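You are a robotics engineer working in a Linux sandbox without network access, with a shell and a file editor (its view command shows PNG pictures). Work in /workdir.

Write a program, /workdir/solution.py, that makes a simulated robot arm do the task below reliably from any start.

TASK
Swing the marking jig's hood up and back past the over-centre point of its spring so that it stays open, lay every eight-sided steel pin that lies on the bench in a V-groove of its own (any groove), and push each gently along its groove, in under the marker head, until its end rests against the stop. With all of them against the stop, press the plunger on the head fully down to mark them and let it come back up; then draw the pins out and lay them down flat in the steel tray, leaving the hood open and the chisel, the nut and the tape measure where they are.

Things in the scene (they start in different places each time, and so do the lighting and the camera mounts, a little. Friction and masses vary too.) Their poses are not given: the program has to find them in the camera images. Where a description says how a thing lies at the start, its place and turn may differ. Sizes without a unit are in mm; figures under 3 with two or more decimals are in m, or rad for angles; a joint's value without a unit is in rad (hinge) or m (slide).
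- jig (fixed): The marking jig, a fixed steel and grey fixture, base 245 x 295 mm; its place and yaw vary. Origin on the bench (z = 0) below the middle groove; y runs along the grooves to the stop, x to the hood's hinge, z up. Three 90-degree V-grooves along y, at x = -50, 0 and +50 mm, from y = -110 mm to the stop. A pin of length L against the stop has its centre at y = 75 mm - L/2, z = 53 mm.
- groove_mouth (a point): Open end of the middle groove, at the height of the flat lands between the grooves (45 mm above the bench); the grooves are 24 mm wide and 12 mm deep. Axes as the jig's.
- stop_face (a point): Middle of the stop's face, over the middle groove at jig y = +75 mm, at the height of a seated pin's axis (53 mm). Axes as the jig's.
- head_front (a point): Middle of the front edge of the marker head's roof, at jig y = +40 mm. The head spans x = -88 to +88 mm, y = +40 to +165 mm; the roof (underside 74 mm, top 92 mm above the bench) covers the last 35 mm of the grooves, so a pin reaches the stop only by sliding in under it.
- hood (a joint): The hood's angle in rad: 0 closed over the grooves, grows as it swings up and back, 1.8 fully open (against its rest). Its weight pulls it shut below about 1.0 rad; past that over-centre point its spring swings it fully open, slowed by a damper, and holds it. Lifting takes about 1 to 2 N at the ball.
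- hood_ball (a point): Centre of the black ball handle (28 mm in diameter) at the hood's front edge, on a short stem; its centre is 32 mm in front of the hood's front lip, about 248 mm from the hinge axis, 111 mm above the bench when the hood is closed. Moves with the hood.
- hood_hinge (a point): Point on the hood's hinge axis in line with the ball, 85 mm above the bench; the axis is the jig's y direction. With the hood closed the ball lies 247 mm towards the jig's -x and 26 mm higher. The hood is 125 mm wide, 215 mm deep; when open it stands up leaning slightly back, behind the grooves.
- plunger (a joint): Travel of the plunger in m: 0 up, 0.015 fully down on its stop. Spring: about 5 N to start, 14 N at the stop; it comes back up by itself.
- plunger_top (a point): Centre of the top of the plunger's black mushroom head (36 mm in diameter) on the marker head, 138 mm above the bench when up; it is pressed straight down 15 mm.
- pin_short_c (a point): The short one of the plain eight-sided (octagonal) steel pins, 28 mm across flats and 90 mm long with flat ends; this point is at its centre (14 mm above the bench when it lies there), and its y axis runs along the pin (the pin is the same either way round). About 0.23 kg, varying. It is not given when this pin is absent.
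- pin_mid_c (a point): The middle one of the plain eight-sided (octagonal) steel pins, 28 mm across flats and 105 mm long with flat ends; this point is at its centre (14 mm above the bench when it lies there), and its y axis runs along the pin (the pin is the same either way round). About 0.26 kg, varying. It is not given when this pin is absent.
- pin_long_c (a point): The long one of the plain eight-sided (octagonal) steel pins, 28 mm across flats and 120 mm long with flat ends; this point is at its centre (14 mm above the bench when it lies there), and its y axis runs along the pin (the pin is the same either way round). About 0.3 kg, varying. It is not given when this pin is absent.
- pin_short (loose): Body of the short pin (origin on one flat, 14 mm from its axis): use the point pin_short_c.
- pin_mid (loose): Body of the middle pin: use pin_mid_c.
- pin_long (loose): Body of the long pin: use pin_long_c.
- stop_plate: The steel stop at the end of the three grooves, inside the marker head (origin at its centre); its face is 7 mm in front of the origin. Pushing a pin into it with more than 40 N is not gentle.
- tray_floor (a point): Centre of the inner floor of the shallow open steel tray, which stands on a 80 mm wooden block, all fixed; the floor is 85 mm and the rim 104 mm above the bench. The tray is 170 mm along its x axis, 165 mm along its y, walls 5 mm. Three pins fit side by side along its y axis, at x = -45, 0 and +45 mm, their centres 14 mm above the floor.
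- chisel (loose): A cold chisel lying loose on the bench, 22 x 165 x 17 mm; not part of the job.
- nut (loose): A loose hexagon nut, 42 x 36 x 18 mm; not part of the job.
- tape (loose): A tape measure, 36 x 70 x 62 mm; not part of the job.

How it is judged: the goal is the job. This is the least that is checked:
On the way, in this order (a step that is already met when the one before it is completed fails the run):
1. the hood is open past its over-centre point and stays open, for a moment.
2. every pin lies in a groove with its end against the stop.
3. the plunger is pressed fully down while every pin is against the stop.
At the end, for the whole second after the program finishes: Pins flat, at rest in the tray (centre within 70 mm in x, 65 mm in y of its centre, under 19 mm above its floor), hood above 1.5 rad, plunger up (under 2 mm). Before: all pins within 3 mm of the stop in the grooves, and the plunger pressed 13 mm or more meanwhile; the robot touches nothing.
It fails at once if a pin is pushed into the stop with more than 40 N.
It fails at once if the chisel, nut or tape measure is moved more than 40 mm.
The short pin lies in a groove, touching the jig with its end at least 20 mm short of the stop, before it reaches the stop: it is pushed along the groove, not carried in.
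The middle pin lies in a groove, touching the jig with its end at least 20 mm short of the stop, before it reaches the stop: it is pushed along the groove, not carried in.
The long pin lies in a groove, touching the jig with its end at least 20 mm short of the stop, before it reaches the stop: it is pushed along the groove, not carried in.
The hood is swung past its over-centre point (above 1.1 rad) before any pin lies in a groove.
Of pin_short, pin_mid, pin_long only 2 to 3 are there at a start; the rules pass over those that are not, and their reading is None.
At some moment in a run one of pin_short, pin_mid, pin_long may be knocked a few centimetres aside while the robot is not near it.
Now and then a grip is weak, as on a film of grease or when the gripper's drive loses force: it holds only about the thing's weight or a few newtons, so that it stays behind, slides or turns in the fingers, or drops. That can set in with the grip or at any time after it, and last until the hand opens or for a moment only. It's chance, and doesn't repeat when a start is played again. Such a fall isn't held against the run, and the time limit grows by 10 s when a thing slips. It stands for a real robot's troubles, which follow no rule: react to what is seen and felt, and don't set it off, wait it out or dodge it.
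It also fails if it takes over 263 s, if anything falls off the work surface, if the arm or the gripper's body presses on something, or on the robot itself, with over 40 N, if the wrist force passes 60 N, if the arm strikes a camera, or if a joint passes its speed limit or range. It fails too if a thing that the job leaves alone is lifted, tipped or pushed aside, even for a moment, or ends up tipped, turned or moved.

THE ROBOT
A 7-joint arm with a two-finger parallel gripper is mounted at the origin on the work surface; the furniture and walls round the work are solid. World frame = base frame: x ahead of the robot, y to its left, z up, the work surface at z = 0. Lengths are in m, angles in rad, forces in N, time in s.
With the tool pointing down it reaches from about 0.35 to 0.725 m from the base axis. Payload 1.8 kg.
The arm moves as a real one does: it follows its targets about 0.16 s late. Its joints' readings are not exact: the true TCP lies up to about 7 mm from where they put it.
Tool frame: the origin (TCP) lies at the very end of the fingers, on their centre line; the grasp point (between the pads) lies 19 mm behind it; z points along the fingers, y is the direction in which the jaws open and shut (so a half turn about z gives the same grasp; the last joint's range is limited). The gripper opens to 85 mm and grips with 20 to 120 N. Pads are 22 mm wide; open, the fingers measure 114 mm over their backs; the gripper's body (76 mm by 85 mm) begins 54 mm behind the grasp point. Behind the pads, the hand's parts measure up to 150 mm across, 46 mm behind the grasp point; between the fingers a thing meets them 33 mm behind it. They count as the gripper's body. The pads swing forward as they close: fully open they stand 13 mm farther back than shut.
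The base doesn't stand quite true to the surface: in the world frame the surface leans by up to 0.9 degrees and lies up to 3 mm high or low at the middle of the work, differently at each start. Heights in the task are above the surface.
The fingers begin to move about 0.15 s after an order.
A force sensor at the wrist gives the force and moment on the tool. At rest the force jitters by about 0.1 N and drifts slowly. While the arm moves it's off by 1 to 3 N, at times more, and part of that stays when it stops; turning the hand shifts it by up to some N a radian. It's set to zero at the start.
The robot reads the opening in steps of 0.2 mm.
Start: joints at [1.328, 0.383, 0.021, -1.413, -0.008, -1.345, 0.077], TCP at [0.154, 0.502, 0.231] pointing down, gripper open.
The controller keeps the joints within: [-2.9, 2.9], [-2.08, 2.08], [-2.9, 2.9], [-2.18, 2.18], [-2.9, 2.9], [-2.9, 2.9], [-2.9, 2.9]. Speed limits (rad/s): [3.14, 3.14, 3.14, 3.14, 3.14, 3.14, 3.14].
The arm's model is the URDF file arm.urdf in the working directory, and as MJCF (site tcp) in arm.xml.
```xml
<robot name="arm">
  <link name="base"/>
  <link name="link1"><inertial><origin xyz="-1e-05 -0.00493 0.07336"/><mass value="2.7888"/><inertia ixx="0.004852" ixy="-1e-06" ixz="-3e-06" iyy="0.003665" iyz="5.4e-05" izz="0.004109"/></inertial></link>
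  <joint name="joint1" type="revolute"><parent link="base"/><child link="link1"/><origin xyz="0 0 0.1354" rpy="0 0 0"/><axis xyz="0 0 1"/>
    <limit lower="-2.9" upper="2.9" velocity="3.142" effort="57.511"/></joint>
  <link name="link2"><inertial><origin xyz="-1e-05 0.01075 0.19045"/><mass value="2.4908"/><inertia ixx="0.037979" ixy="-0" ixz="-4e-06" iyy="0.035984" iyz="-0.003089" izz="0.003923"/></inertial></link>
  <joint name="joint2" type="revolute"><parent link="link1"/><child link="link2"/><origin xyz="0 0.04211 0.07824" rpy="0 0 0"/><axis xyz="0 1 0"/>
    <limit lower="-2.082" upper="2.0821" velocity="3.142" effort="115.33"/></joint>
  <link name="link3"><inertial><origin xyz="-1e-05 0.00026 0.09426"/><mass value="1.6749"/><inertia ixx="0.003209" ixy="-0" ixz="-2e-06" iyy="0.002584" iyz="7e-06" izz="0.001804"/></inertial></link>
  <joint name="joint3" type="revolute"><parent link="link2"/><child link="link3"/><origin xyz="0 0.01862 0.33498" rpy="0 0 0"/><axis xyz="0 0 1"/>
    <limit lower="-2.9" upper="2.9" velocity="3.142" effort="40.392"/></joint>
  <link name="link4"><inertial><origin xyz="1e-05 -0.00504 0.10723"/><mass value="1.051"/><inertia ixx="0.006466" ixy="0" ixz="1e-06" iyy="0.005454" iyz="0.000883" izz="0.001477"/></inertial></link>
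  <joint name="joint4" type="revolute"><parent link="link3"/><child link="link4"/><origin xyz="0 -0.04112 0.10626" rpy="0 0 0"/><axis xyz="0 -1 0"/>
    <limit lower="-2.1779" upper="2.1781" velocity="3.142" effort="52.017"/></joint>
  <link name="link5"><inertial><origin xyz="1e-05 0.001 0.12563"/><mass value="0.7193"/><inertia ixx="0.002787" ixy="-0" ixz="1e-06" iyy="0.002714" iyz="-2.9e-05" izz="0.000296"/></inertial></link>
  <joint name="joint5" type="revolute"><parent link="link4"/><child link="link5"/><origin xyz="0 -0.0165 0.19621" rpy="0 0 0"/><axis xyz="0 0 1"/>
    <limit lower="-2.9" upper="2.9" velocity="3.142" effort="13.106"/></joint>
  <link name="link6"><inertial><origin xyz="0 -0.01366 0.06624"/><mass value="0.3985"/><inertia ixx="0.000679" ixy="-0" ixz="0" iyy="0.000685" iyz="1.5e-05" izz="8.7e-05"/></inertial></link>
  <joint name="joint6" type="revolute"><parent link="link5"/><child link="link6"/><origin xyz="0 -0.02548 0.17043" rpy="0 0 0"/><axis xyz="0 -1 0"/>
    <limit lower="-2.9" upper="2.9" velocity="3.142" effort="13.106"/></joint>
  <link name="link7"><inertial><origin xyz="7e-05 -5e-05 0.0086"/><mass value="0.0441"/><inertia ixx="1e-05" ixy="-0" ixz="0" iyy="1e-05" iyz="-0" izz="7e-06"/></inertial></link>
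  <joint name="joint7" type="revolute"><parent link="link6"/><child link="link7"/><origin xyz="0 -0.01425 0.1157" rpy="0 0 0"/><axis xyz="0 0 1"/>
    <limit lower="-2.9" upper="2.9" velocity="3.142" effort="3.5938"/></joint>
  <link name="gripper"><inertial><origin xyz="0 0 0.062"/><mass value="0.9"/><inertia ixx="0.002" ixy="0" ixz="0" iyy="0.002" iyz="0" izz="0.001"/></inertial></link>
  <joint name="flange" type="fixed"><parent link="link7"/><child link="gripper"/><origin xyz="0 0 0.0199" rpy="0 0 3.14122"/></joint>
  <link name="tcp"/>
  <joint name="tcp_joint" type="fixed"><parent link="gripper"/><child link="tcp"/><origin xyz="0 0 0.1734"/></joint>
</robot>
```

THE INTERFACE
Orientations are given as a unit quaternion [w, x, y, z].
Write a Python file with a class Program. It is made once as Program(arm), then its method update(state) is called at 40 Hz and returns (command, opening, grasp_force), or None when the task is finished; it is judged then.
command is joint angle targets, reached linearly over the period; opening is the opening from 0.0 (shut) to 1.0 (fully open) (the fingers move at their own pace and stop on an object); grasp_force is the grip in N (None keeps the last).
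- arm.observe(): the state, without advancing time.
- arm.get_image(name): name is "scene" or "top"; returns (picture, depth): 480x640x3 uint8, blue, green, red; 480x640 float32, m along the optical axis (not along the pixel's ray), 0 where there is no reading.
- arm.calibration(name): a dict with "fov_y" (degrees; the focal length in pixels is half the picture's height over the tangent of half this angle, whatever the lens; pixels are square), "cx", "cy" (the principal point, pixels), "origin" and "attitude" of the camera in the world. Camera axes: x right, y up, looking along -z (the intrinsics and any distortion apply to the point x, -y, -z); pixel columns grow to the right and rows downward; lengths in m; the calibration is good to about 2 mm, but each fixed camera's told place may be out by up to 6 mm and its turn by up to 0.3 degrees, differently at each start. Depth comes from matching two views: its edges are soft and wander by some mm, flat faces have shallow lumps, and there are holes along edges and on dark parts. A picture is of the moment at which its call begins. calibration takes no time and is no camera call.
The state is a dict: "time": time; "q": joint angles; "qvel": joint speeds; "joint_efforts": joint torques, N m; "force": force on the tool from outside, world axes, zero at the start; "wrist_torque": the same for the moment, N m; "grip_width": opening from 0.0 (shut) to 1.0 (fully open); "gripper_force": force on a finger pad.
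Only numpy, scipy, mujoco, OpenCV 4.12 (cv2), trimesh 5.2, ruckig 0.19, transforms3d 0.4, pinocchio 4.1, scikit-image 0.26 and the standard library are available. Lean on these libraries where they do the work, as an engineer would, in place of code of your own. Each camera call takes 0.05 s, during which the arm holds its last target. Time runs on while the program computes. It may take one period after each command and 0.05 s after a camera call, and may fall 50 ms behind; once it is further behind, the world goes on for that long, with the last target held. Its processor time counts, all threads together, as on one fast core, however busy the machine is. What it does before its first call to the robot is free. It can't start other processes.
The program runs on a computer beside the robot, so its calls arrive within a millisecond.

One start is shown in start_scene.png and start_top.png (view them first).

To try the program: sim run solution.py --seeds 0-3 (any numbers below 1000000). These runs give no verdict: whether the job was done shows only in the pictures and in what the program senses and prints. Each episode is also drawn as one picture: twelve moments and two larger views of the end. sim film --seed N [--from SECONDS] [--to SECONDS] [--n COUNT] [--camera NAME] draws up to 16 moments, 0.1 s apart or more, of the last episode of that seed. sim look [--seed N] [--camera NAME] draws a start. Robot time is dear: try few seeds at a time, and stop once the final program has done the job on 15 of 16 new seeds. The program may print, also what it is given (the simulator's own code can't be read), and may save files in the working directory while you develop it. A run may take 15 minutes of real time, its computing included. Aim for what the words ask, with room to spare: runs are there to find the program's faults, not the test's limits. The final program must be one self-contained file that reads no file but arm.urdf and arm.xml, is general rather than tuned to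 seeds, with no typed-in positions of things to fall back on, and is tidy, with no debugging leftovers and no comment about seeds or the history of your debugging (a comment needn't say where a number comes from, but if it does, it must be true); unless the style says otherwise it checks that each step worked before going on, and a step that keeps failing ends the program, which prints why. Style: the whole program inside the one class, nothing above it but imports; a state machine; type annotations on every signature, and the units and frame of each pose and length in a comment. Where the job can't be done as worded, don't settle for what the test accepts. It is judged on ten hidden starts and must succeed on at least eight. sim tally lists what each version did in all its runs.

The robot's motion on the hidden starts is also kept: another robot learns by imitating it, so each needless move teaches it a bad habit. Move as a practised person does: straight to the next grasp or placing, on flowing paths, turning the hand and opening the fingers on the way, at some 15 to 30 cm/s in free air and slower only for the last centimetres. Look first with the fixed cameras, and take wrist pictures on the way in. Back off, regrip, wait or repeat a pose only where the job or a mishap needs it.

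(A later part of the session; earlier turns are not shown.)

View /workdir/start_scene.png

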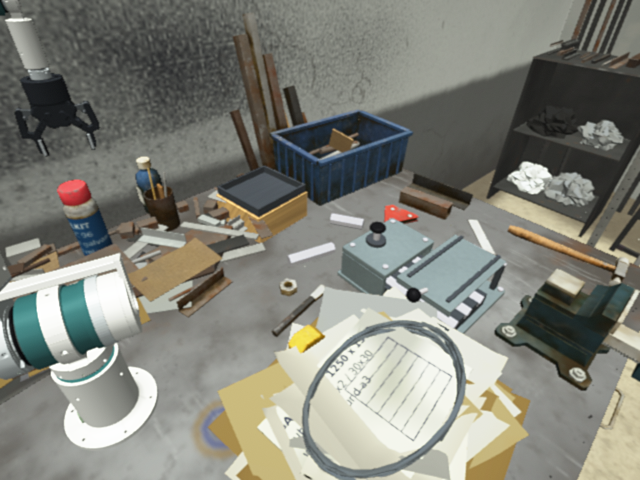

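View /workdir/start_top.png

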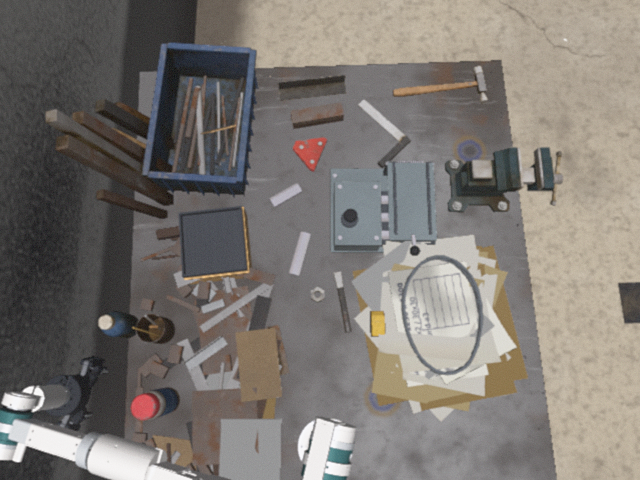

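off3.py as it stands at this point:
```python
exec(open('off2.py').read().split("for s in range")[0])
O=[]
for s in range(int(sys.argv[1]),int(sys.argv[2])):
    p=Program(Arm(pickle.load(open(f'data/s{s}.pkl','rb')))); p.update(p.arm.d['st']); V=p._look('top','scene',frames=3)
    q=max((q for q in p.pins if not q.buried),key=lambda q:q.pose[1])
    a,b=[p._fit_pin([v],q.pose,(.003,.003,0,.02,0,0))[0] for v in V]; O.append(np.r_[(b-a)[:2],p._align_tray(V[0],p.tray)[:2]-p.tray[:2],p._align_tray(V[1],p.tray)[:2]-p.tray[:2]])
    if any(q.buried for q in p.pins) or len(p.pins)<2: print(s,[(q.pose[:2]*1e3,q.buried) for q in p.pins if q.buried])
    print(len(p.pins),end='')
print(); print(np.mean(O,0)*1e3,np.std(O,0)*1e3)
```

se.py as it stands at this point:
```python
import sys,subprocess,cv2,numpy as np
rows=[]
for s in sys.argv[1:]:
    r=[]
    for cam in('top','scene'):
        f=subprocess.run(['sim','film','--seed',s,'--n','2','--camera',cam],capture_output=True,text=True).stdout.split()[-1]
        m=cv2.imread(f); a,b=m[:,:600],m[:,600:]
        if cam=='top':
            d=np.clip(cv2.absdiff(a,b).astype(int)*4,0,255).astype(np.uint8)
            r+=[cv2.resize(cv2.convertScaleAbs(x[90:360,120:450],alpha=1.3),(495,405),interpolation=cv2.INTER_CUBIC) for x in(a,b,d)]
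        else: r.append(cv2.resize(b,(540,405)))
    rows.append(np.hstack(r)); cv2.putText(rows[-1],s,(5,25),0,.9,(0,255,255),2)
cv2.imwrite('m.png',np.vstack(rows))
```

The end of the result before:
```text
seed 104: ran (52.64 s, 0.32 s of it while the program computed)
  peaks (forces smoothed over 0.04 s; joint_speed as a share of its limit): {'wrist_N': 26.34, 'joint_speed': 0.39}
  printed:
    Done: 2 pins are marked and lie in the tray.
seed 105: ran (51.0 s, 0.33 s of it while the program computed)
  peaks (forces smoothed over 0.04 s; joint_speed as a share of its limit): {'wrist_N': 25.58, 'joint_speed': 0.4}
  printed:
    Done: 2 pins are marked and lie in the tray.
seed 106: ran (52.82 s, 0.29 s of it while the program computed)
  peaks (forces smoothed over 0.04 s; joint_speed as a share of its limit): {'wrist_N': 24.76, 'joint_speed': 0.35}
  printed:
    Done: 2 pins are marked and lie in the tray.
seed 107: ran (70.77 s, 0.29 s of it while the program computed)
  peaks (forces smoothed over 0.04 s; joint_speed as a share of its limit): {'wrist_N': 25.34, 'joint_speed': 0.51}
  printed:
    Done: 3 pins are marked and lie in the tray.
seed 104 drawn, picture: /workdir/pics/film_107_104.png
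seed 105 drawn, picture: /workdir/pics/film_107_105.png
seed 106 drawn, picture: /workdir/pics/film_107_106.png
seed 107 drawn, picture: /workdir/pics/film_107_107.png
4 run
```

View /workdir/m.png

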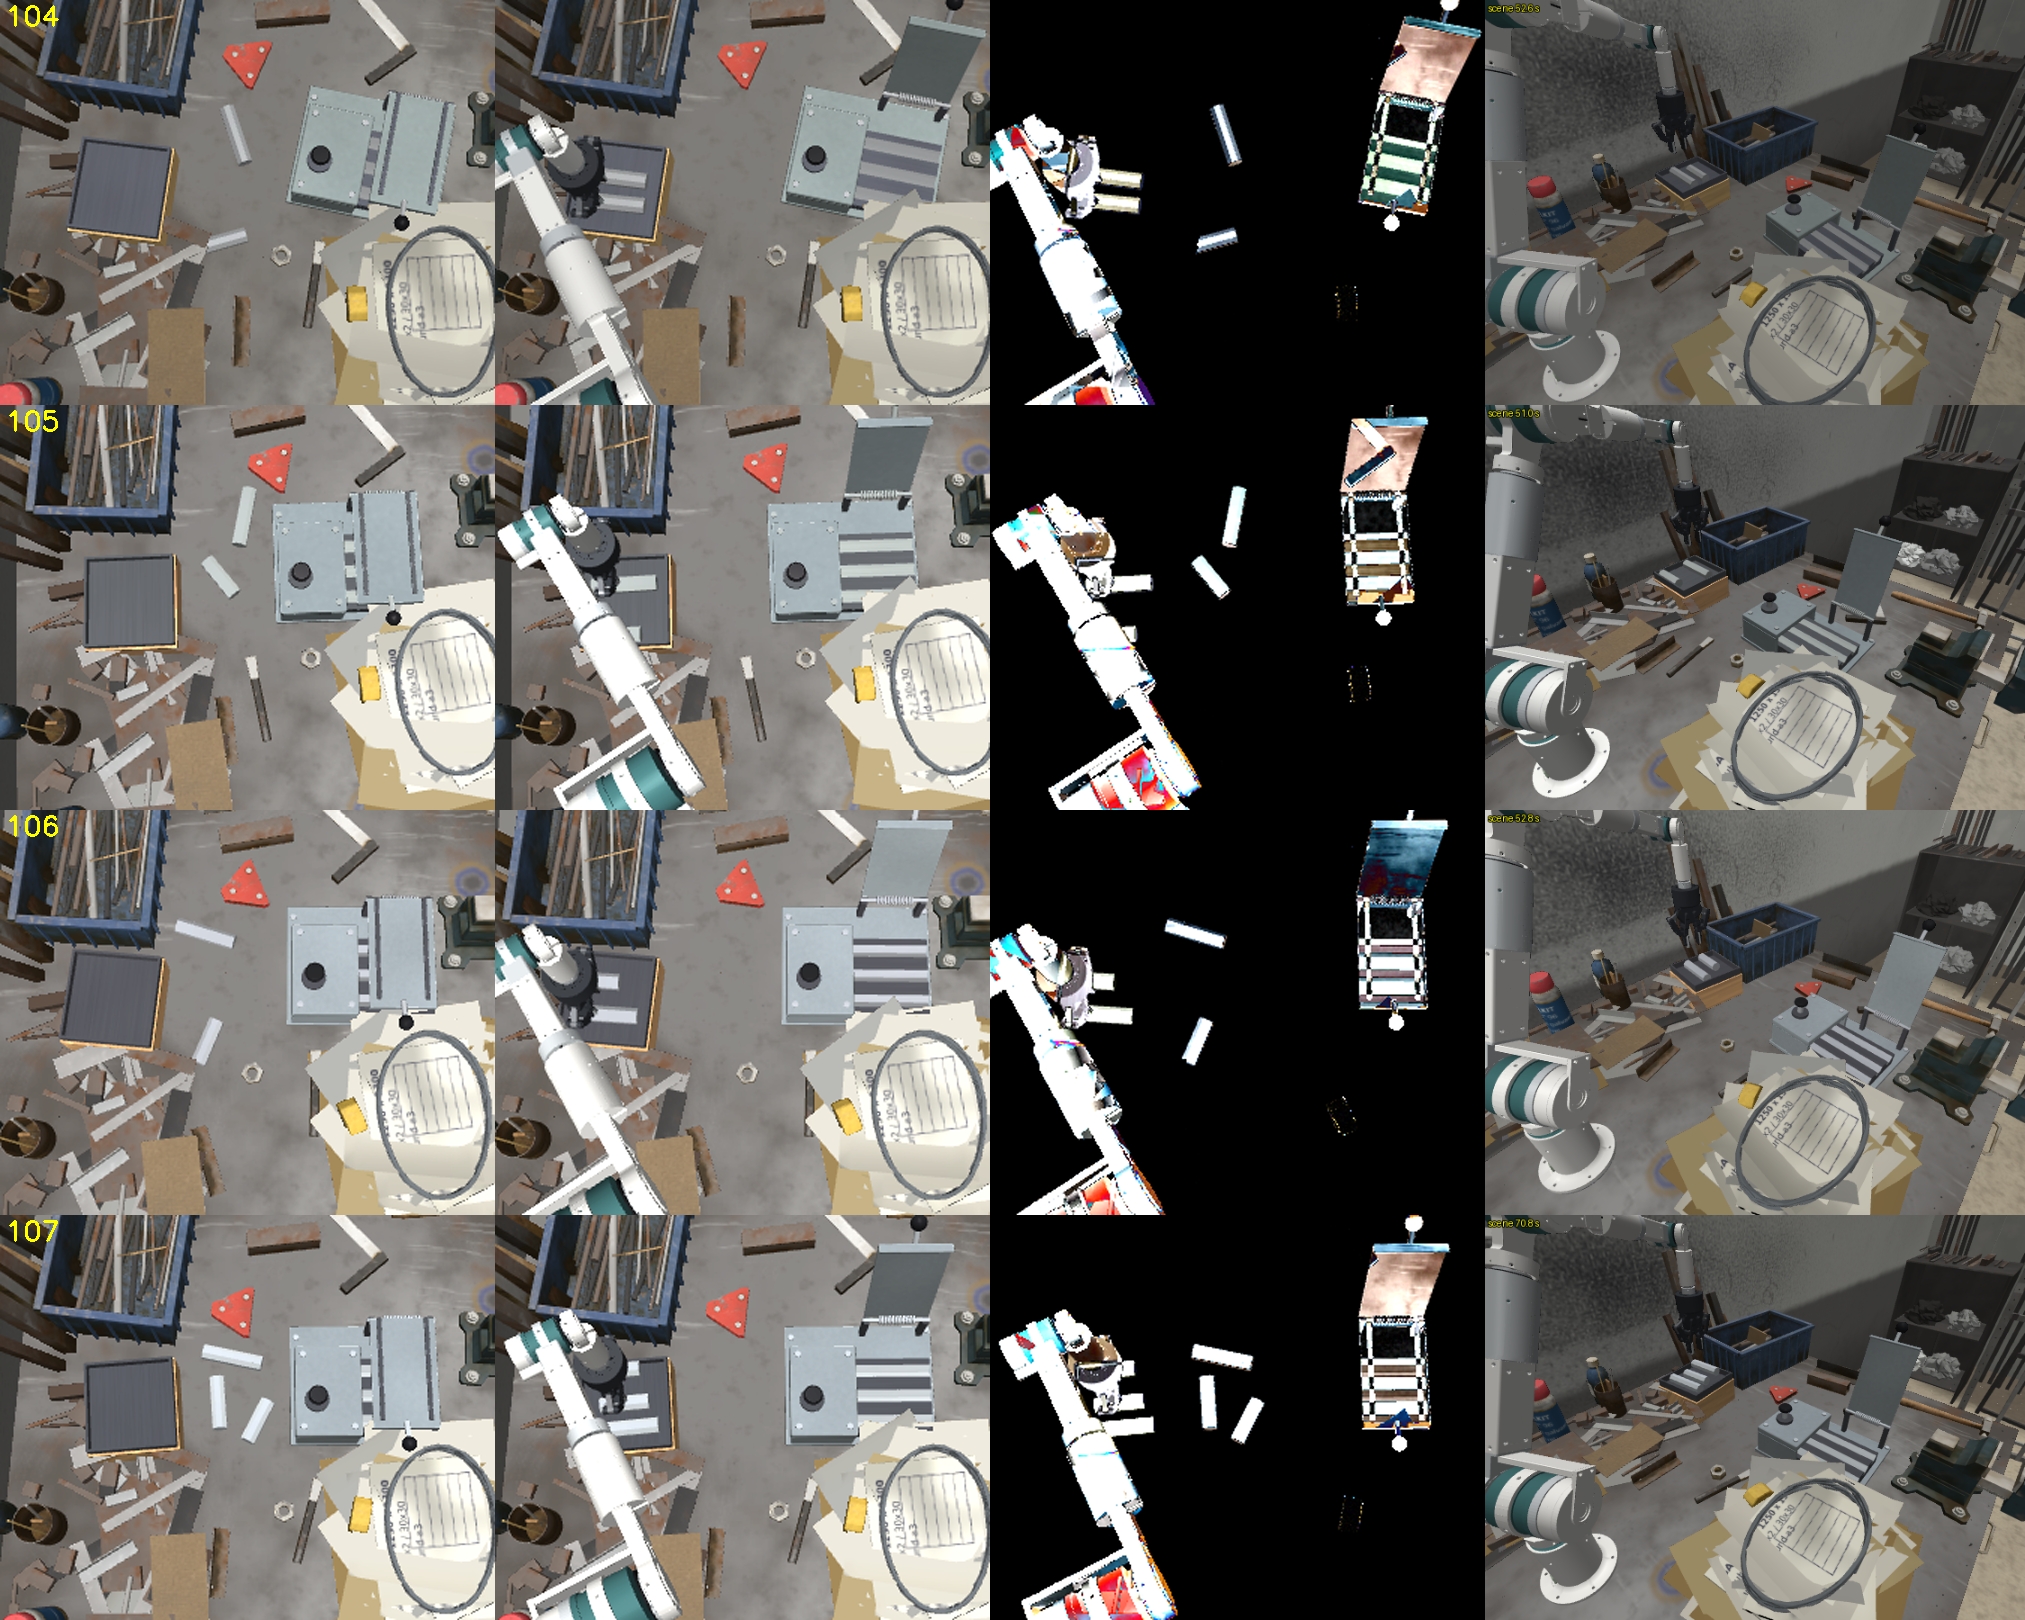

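```bash
cd /workdir && export OMP_NUM_THREADS=1; for a in 0 20 40 60; do python off3.py $a $((a+20)) > oc$a.log & done; wait; cat oc0.log oc20.log oc40.log oc60.log | cut -c1-200 | head -40; for s in 100 101 102 103 104 105 106 7; do sim look --seed $s --camera top; sim look --seed $s --camera scene; done | tail -3
```

```text
222 [(array([386. , 215.6]), True)]
33326 [(array([368.3, 217.6]), True)]
37 [(array([357.5, 213.9]), True)]
3332322323332
[-0.6  2.   0.   0.   2.1  3.4] [1.7 1.6 0.  0.  0.7 1.3]
33223323323332 [(array([382.3, 282.6]), True)]
33223232
[ 0.   2.  -0.   0.   2.5  4. ] [1.4 1.8 0.  0.  0.8 1.3]
23332232323322223333
[-0.2  1.9 -0.   0.   2.   3.3] [1.2 1.8 0.  0.  1.3 2. ]
2223223368 [(array([396.4, 212.4]), True)]
322372 [(array([373.6, 210.7]), True)]
33322223
[-0.6  2.   0.  -0.   2.6  4.1] [1.7 1.6 0.  0.  0.9 1.5]
picture: /workdir/pics/look_20.png
picture: /workdir/pics/look_21.png
picture: /workdir/pics/look_22.png
```

```bash
cd /workdir && python - <<'EOF'
import cv2,numpy as np
ims=[cv2.imread(f'pics/look_{i}.png') for i in range(7,23)]; print(ims[0].shape)
def amp(c):
    l=cv2.cvtColor(c,cv2.COLOR_BGR2LAB).astype(float); l[...,0]*=1.3; l[...,1:]=(l[...,1:]-128)*3+128
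    return cv2.cvtColor(l.clip(0,255).astype(np.uint8),cv2.COLOR_LAB2BGR)
k=ims[0].shape[1]/640
t=[cv2.resize(amp(m[int(220*k):int(345*k),int(185*k):int(310*k)]),(450,450),interpolation=cv2.INTER_CUBIC) for m in ims[::2]]
s=[cv2.resize(amp(m[int(185*k):int(285*k),int(170*k):int(320*k)]),(450,300),interpolation=cv2.INTER_CUBIC) for m in ims[1::2]]
cv2.imwrite('m.png',np.vstack([np.hstack(t[:4]),np.hstack(s[:4]),np.hstack(t[4:]),np.hstack(s[4:])]))
EOF
```

View /workdir/m.png

```text
(480, 640, 3)
```

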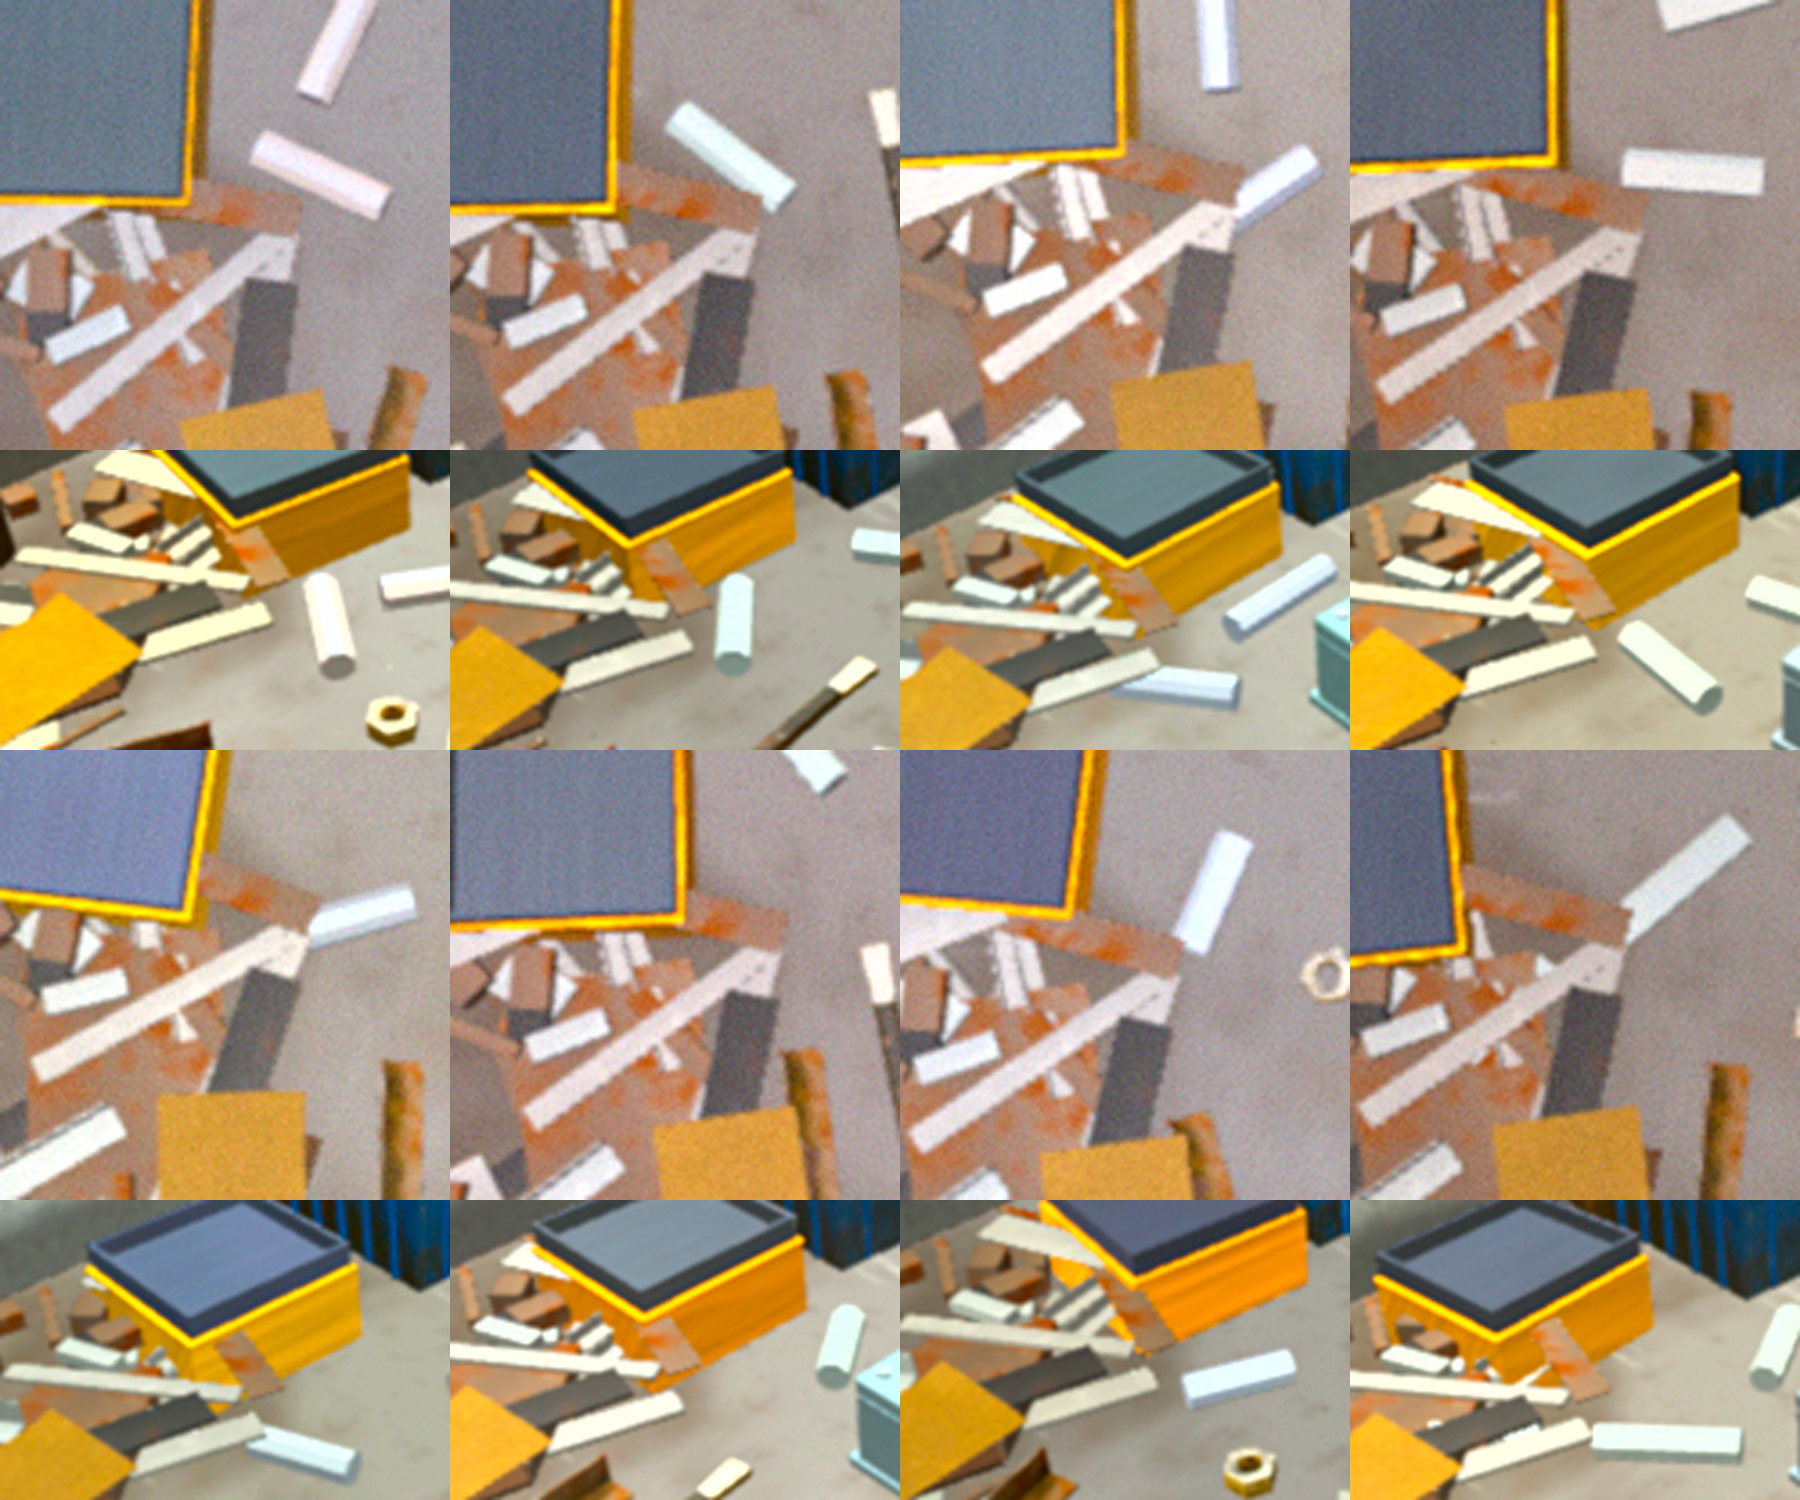

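```bash
cd /workdir && sim run solution.py --seeds 108-111 && python se.py 108 109 110 111
```

View /workdir/m.png

```text
seed 108: ran (57.06 s, 0.73 s of it while the program computed)
  peaks (forces smoothed over 0.04 s; joint_speed as a share of its limit): {'wrist_N': 26.47, 'joint_speed': 0.5}
  printed:
    13.3 s, lay: the pin slipped out
    53.6 s, stow: the pin did not come to rest where it should
    Done: 2 pins are marked and lie in the tray.
seed 109: ran (70.26 s, 0.38 s of it while the program computed)
  peaks (forces smoothed over 0.04 s; joint_speed as a share of its limit): {'wrist_N': 24.44, 'joint_speed': 0.57}
  printed:
    Done: 3 pins are marked and lie in the tray.
seed 110: ran (52.37 s, 0.34 s of it while the program computed)
  peaks (forces smoothed over 0.04 s; joint_speed as a share of its limit): {'wrist_N': 26.78, 'joint_speed': 0.36}
  printed:
    Done: 2 pins are marked and lie in the tray.
seed 111: ran (52.41 s, 0.51 s of it while the program computed)
  peaks (forces smoothed over 0.04 s; joint_speed as a share of its limit): {'wrist_N': 26.55, 'joint_speed': 0.83}
  printed:
    Done: 2 pins are marked and lie in the tray.
seed 108 drawn, picture: /workdir/pics/film_111_108.png
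seed 109 drawn, picture: /workdir/pics/film_111_109.png
seed 110 drawn, picture: /workdir/pics/film_111_110.png
seed 111 drawn, picture: /workdir/pics/film_111_111.png
4 run
```

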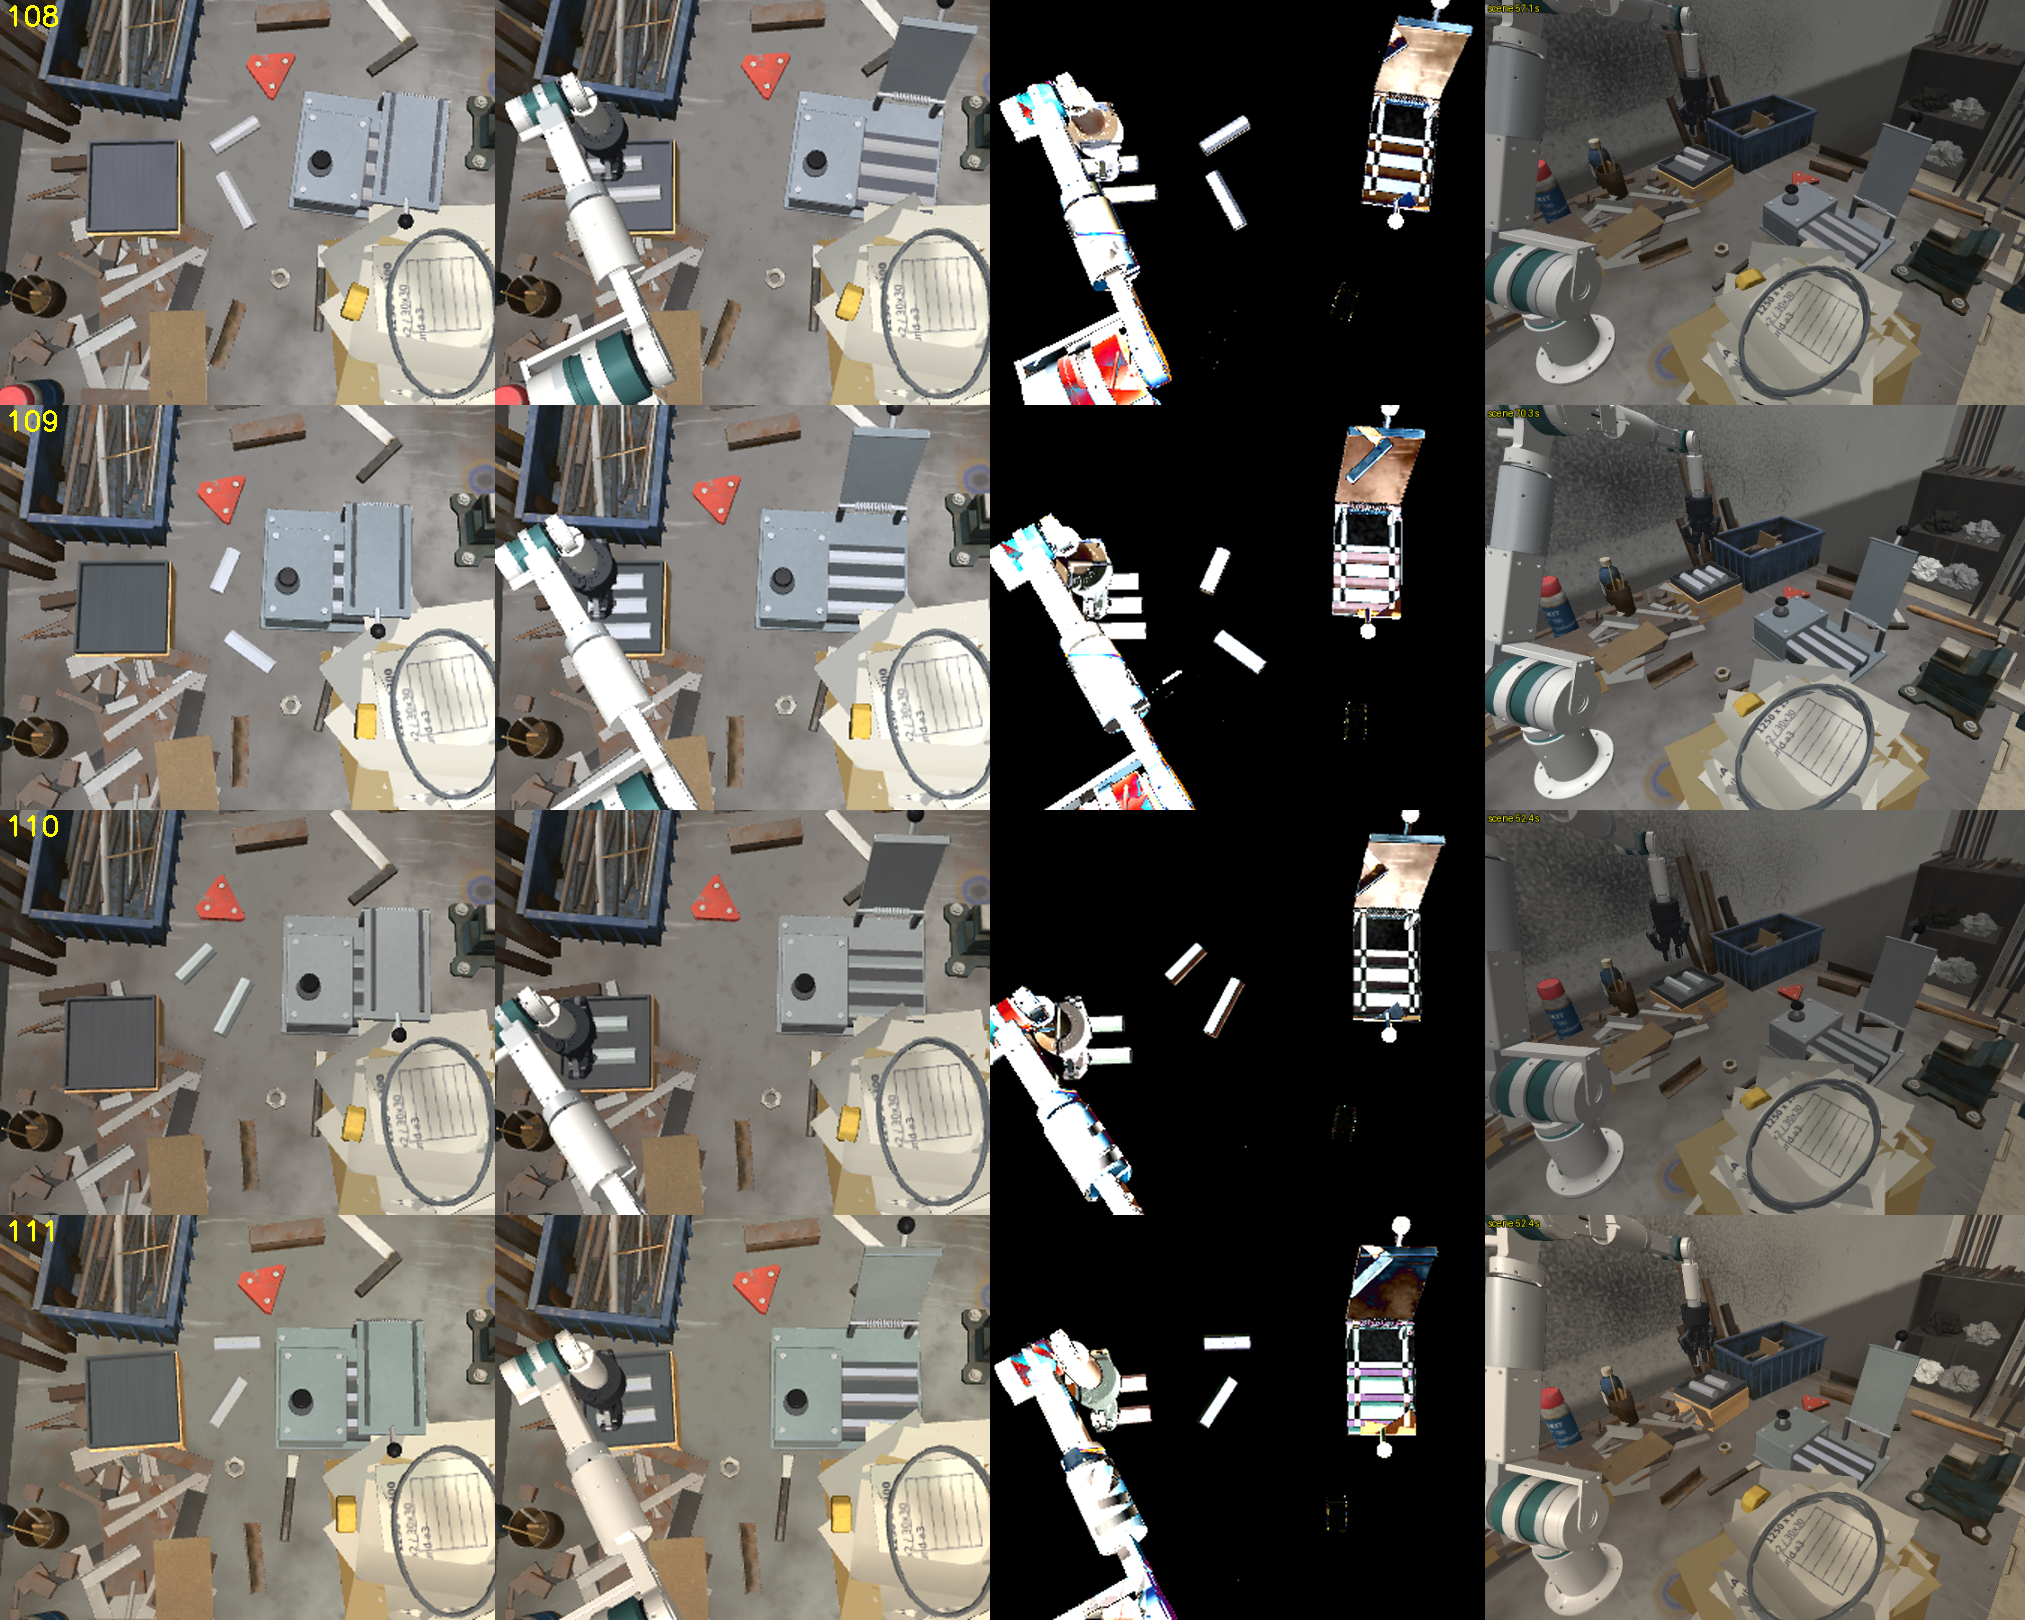

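```bash
cd /workdir && sim film --seed 111 --from 7 --to 26 --n 16 --camera scene; sim film --seed 108 --from 47 --to 55 --n 12 --camera scene; python - <<'EOF'
import pickle,glob,numpy as np
np.set_printoptions(precision=2,suppress=True,linewidth=170)
for f in sorted(glob.glob('data/log_*')):
    L=pickle.load(open(f,'rb'))[0]; t=np.array([l[0] for l in L]); q=np.array([l[7] for l in L])
    v=abs(np.diff(q,axis=0))/np.diff(t)[:,None]; i=v.max(1).argmax()
    print(f,v.max(0),'%.1f'%t[i],L[i][1],L[i][2],q[i])
EOF
```

```text
picture: /workdir/pics/part_39_111.png
picture: /workdir/pics/part_40_108.png
data/log_55455.pkl [0.81 0.42 0.18 0.59 0.6  0.54 0.81] 13.3 lay [ 0.57 -0.04  0.17] [ 0.04  0.5   0.03 -1.42 -0.14 -1.21  0.58]
data/log_55916.pkl [0.79 0.41 0.2  0.63 0.54 0.54 1.86] 17.8 lay [ 0.57 -0.07  0.17] [-0.04  0.51  0.03 -1.39 -0.1  -1.23 -0.84]
data/log_56054.pkl [0.79 0.47 0.14 0.66 0.4  0.65 1.89] 13.5 lay [ 0.47 -0.04  0.17] [-0.03  0.31  0.03 -1.69 -0.02 -1.13 -0.76]
data/log_56358.pkl [0.79 0.45 0.18 0.65 0.38 0.69 1.89] 13.6 lay [ 0.55 -0.05  0.17] [-0.07  0.48  0.03 -1.43  0.   -1.22 -0.64]
data/log_56737.pkl [0.76 0.39 0.18 0.64 0.42 0.68 1.18] 39.5 lay [ 0.62 -0.06  0.17] [-0.06  0.64  0.03 -1.16 -0.02 -1.34 -1.28]
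data/log_56887.pkl [0.79 0.5  0.17 0.76 0.52 0.67 1.46] 19.5 lay [ 0.55 -0.06  0.17] [-0.08  0.48  0.03 -1.43 -0.01 -1.23 -1.16]
data/log_57281.pkl [0.76 0.44 0.19 0.64 0.42 0.64 1.46] 9.2 fetch [ 0.63 -0.15  0.29] [-0.25  0.46  0.03 -1.16  0.11 -1.25 -0.05]
data/log_57849.pkl [0.75 0.47 0.19 0.7  0.57 0.67 0.9 ] 13.4 lay [ 0.6  -0.04  0.17] [ 0.02  0.61  0.03 -1.23 -0.14 -1.32  0.63]
data/log_58200.pkl [0.76 0.47 0.27 0.71 0.67 0.7  1.14] 29.0 lay [ 0.63 -0.03  0.17] [-0.02  0.64  0.03 -1.16 -0.   -1.34 -1.01]
data/log_58298.pkl [0.76 0.39 0.2  0.64 0.41 0.66 1.3 ] 9.2 fetch [ 0.65 -0.18  0.3 ] [-0.25  0.5   0.02 -1.09  0.04 -1.25  0.15]
data/log_59121.pkl [0.74 0.47 0.16 0.72 1.21 0.73 1.51] 33.4 fetch [0.39 0.14 0.15] [ 0.24  0.15  0.02 -1.95  0.26 -0.95  0.37]
```

View /workdir/pics/part_39_111.png

View /workdir/pics/part_40_108.png

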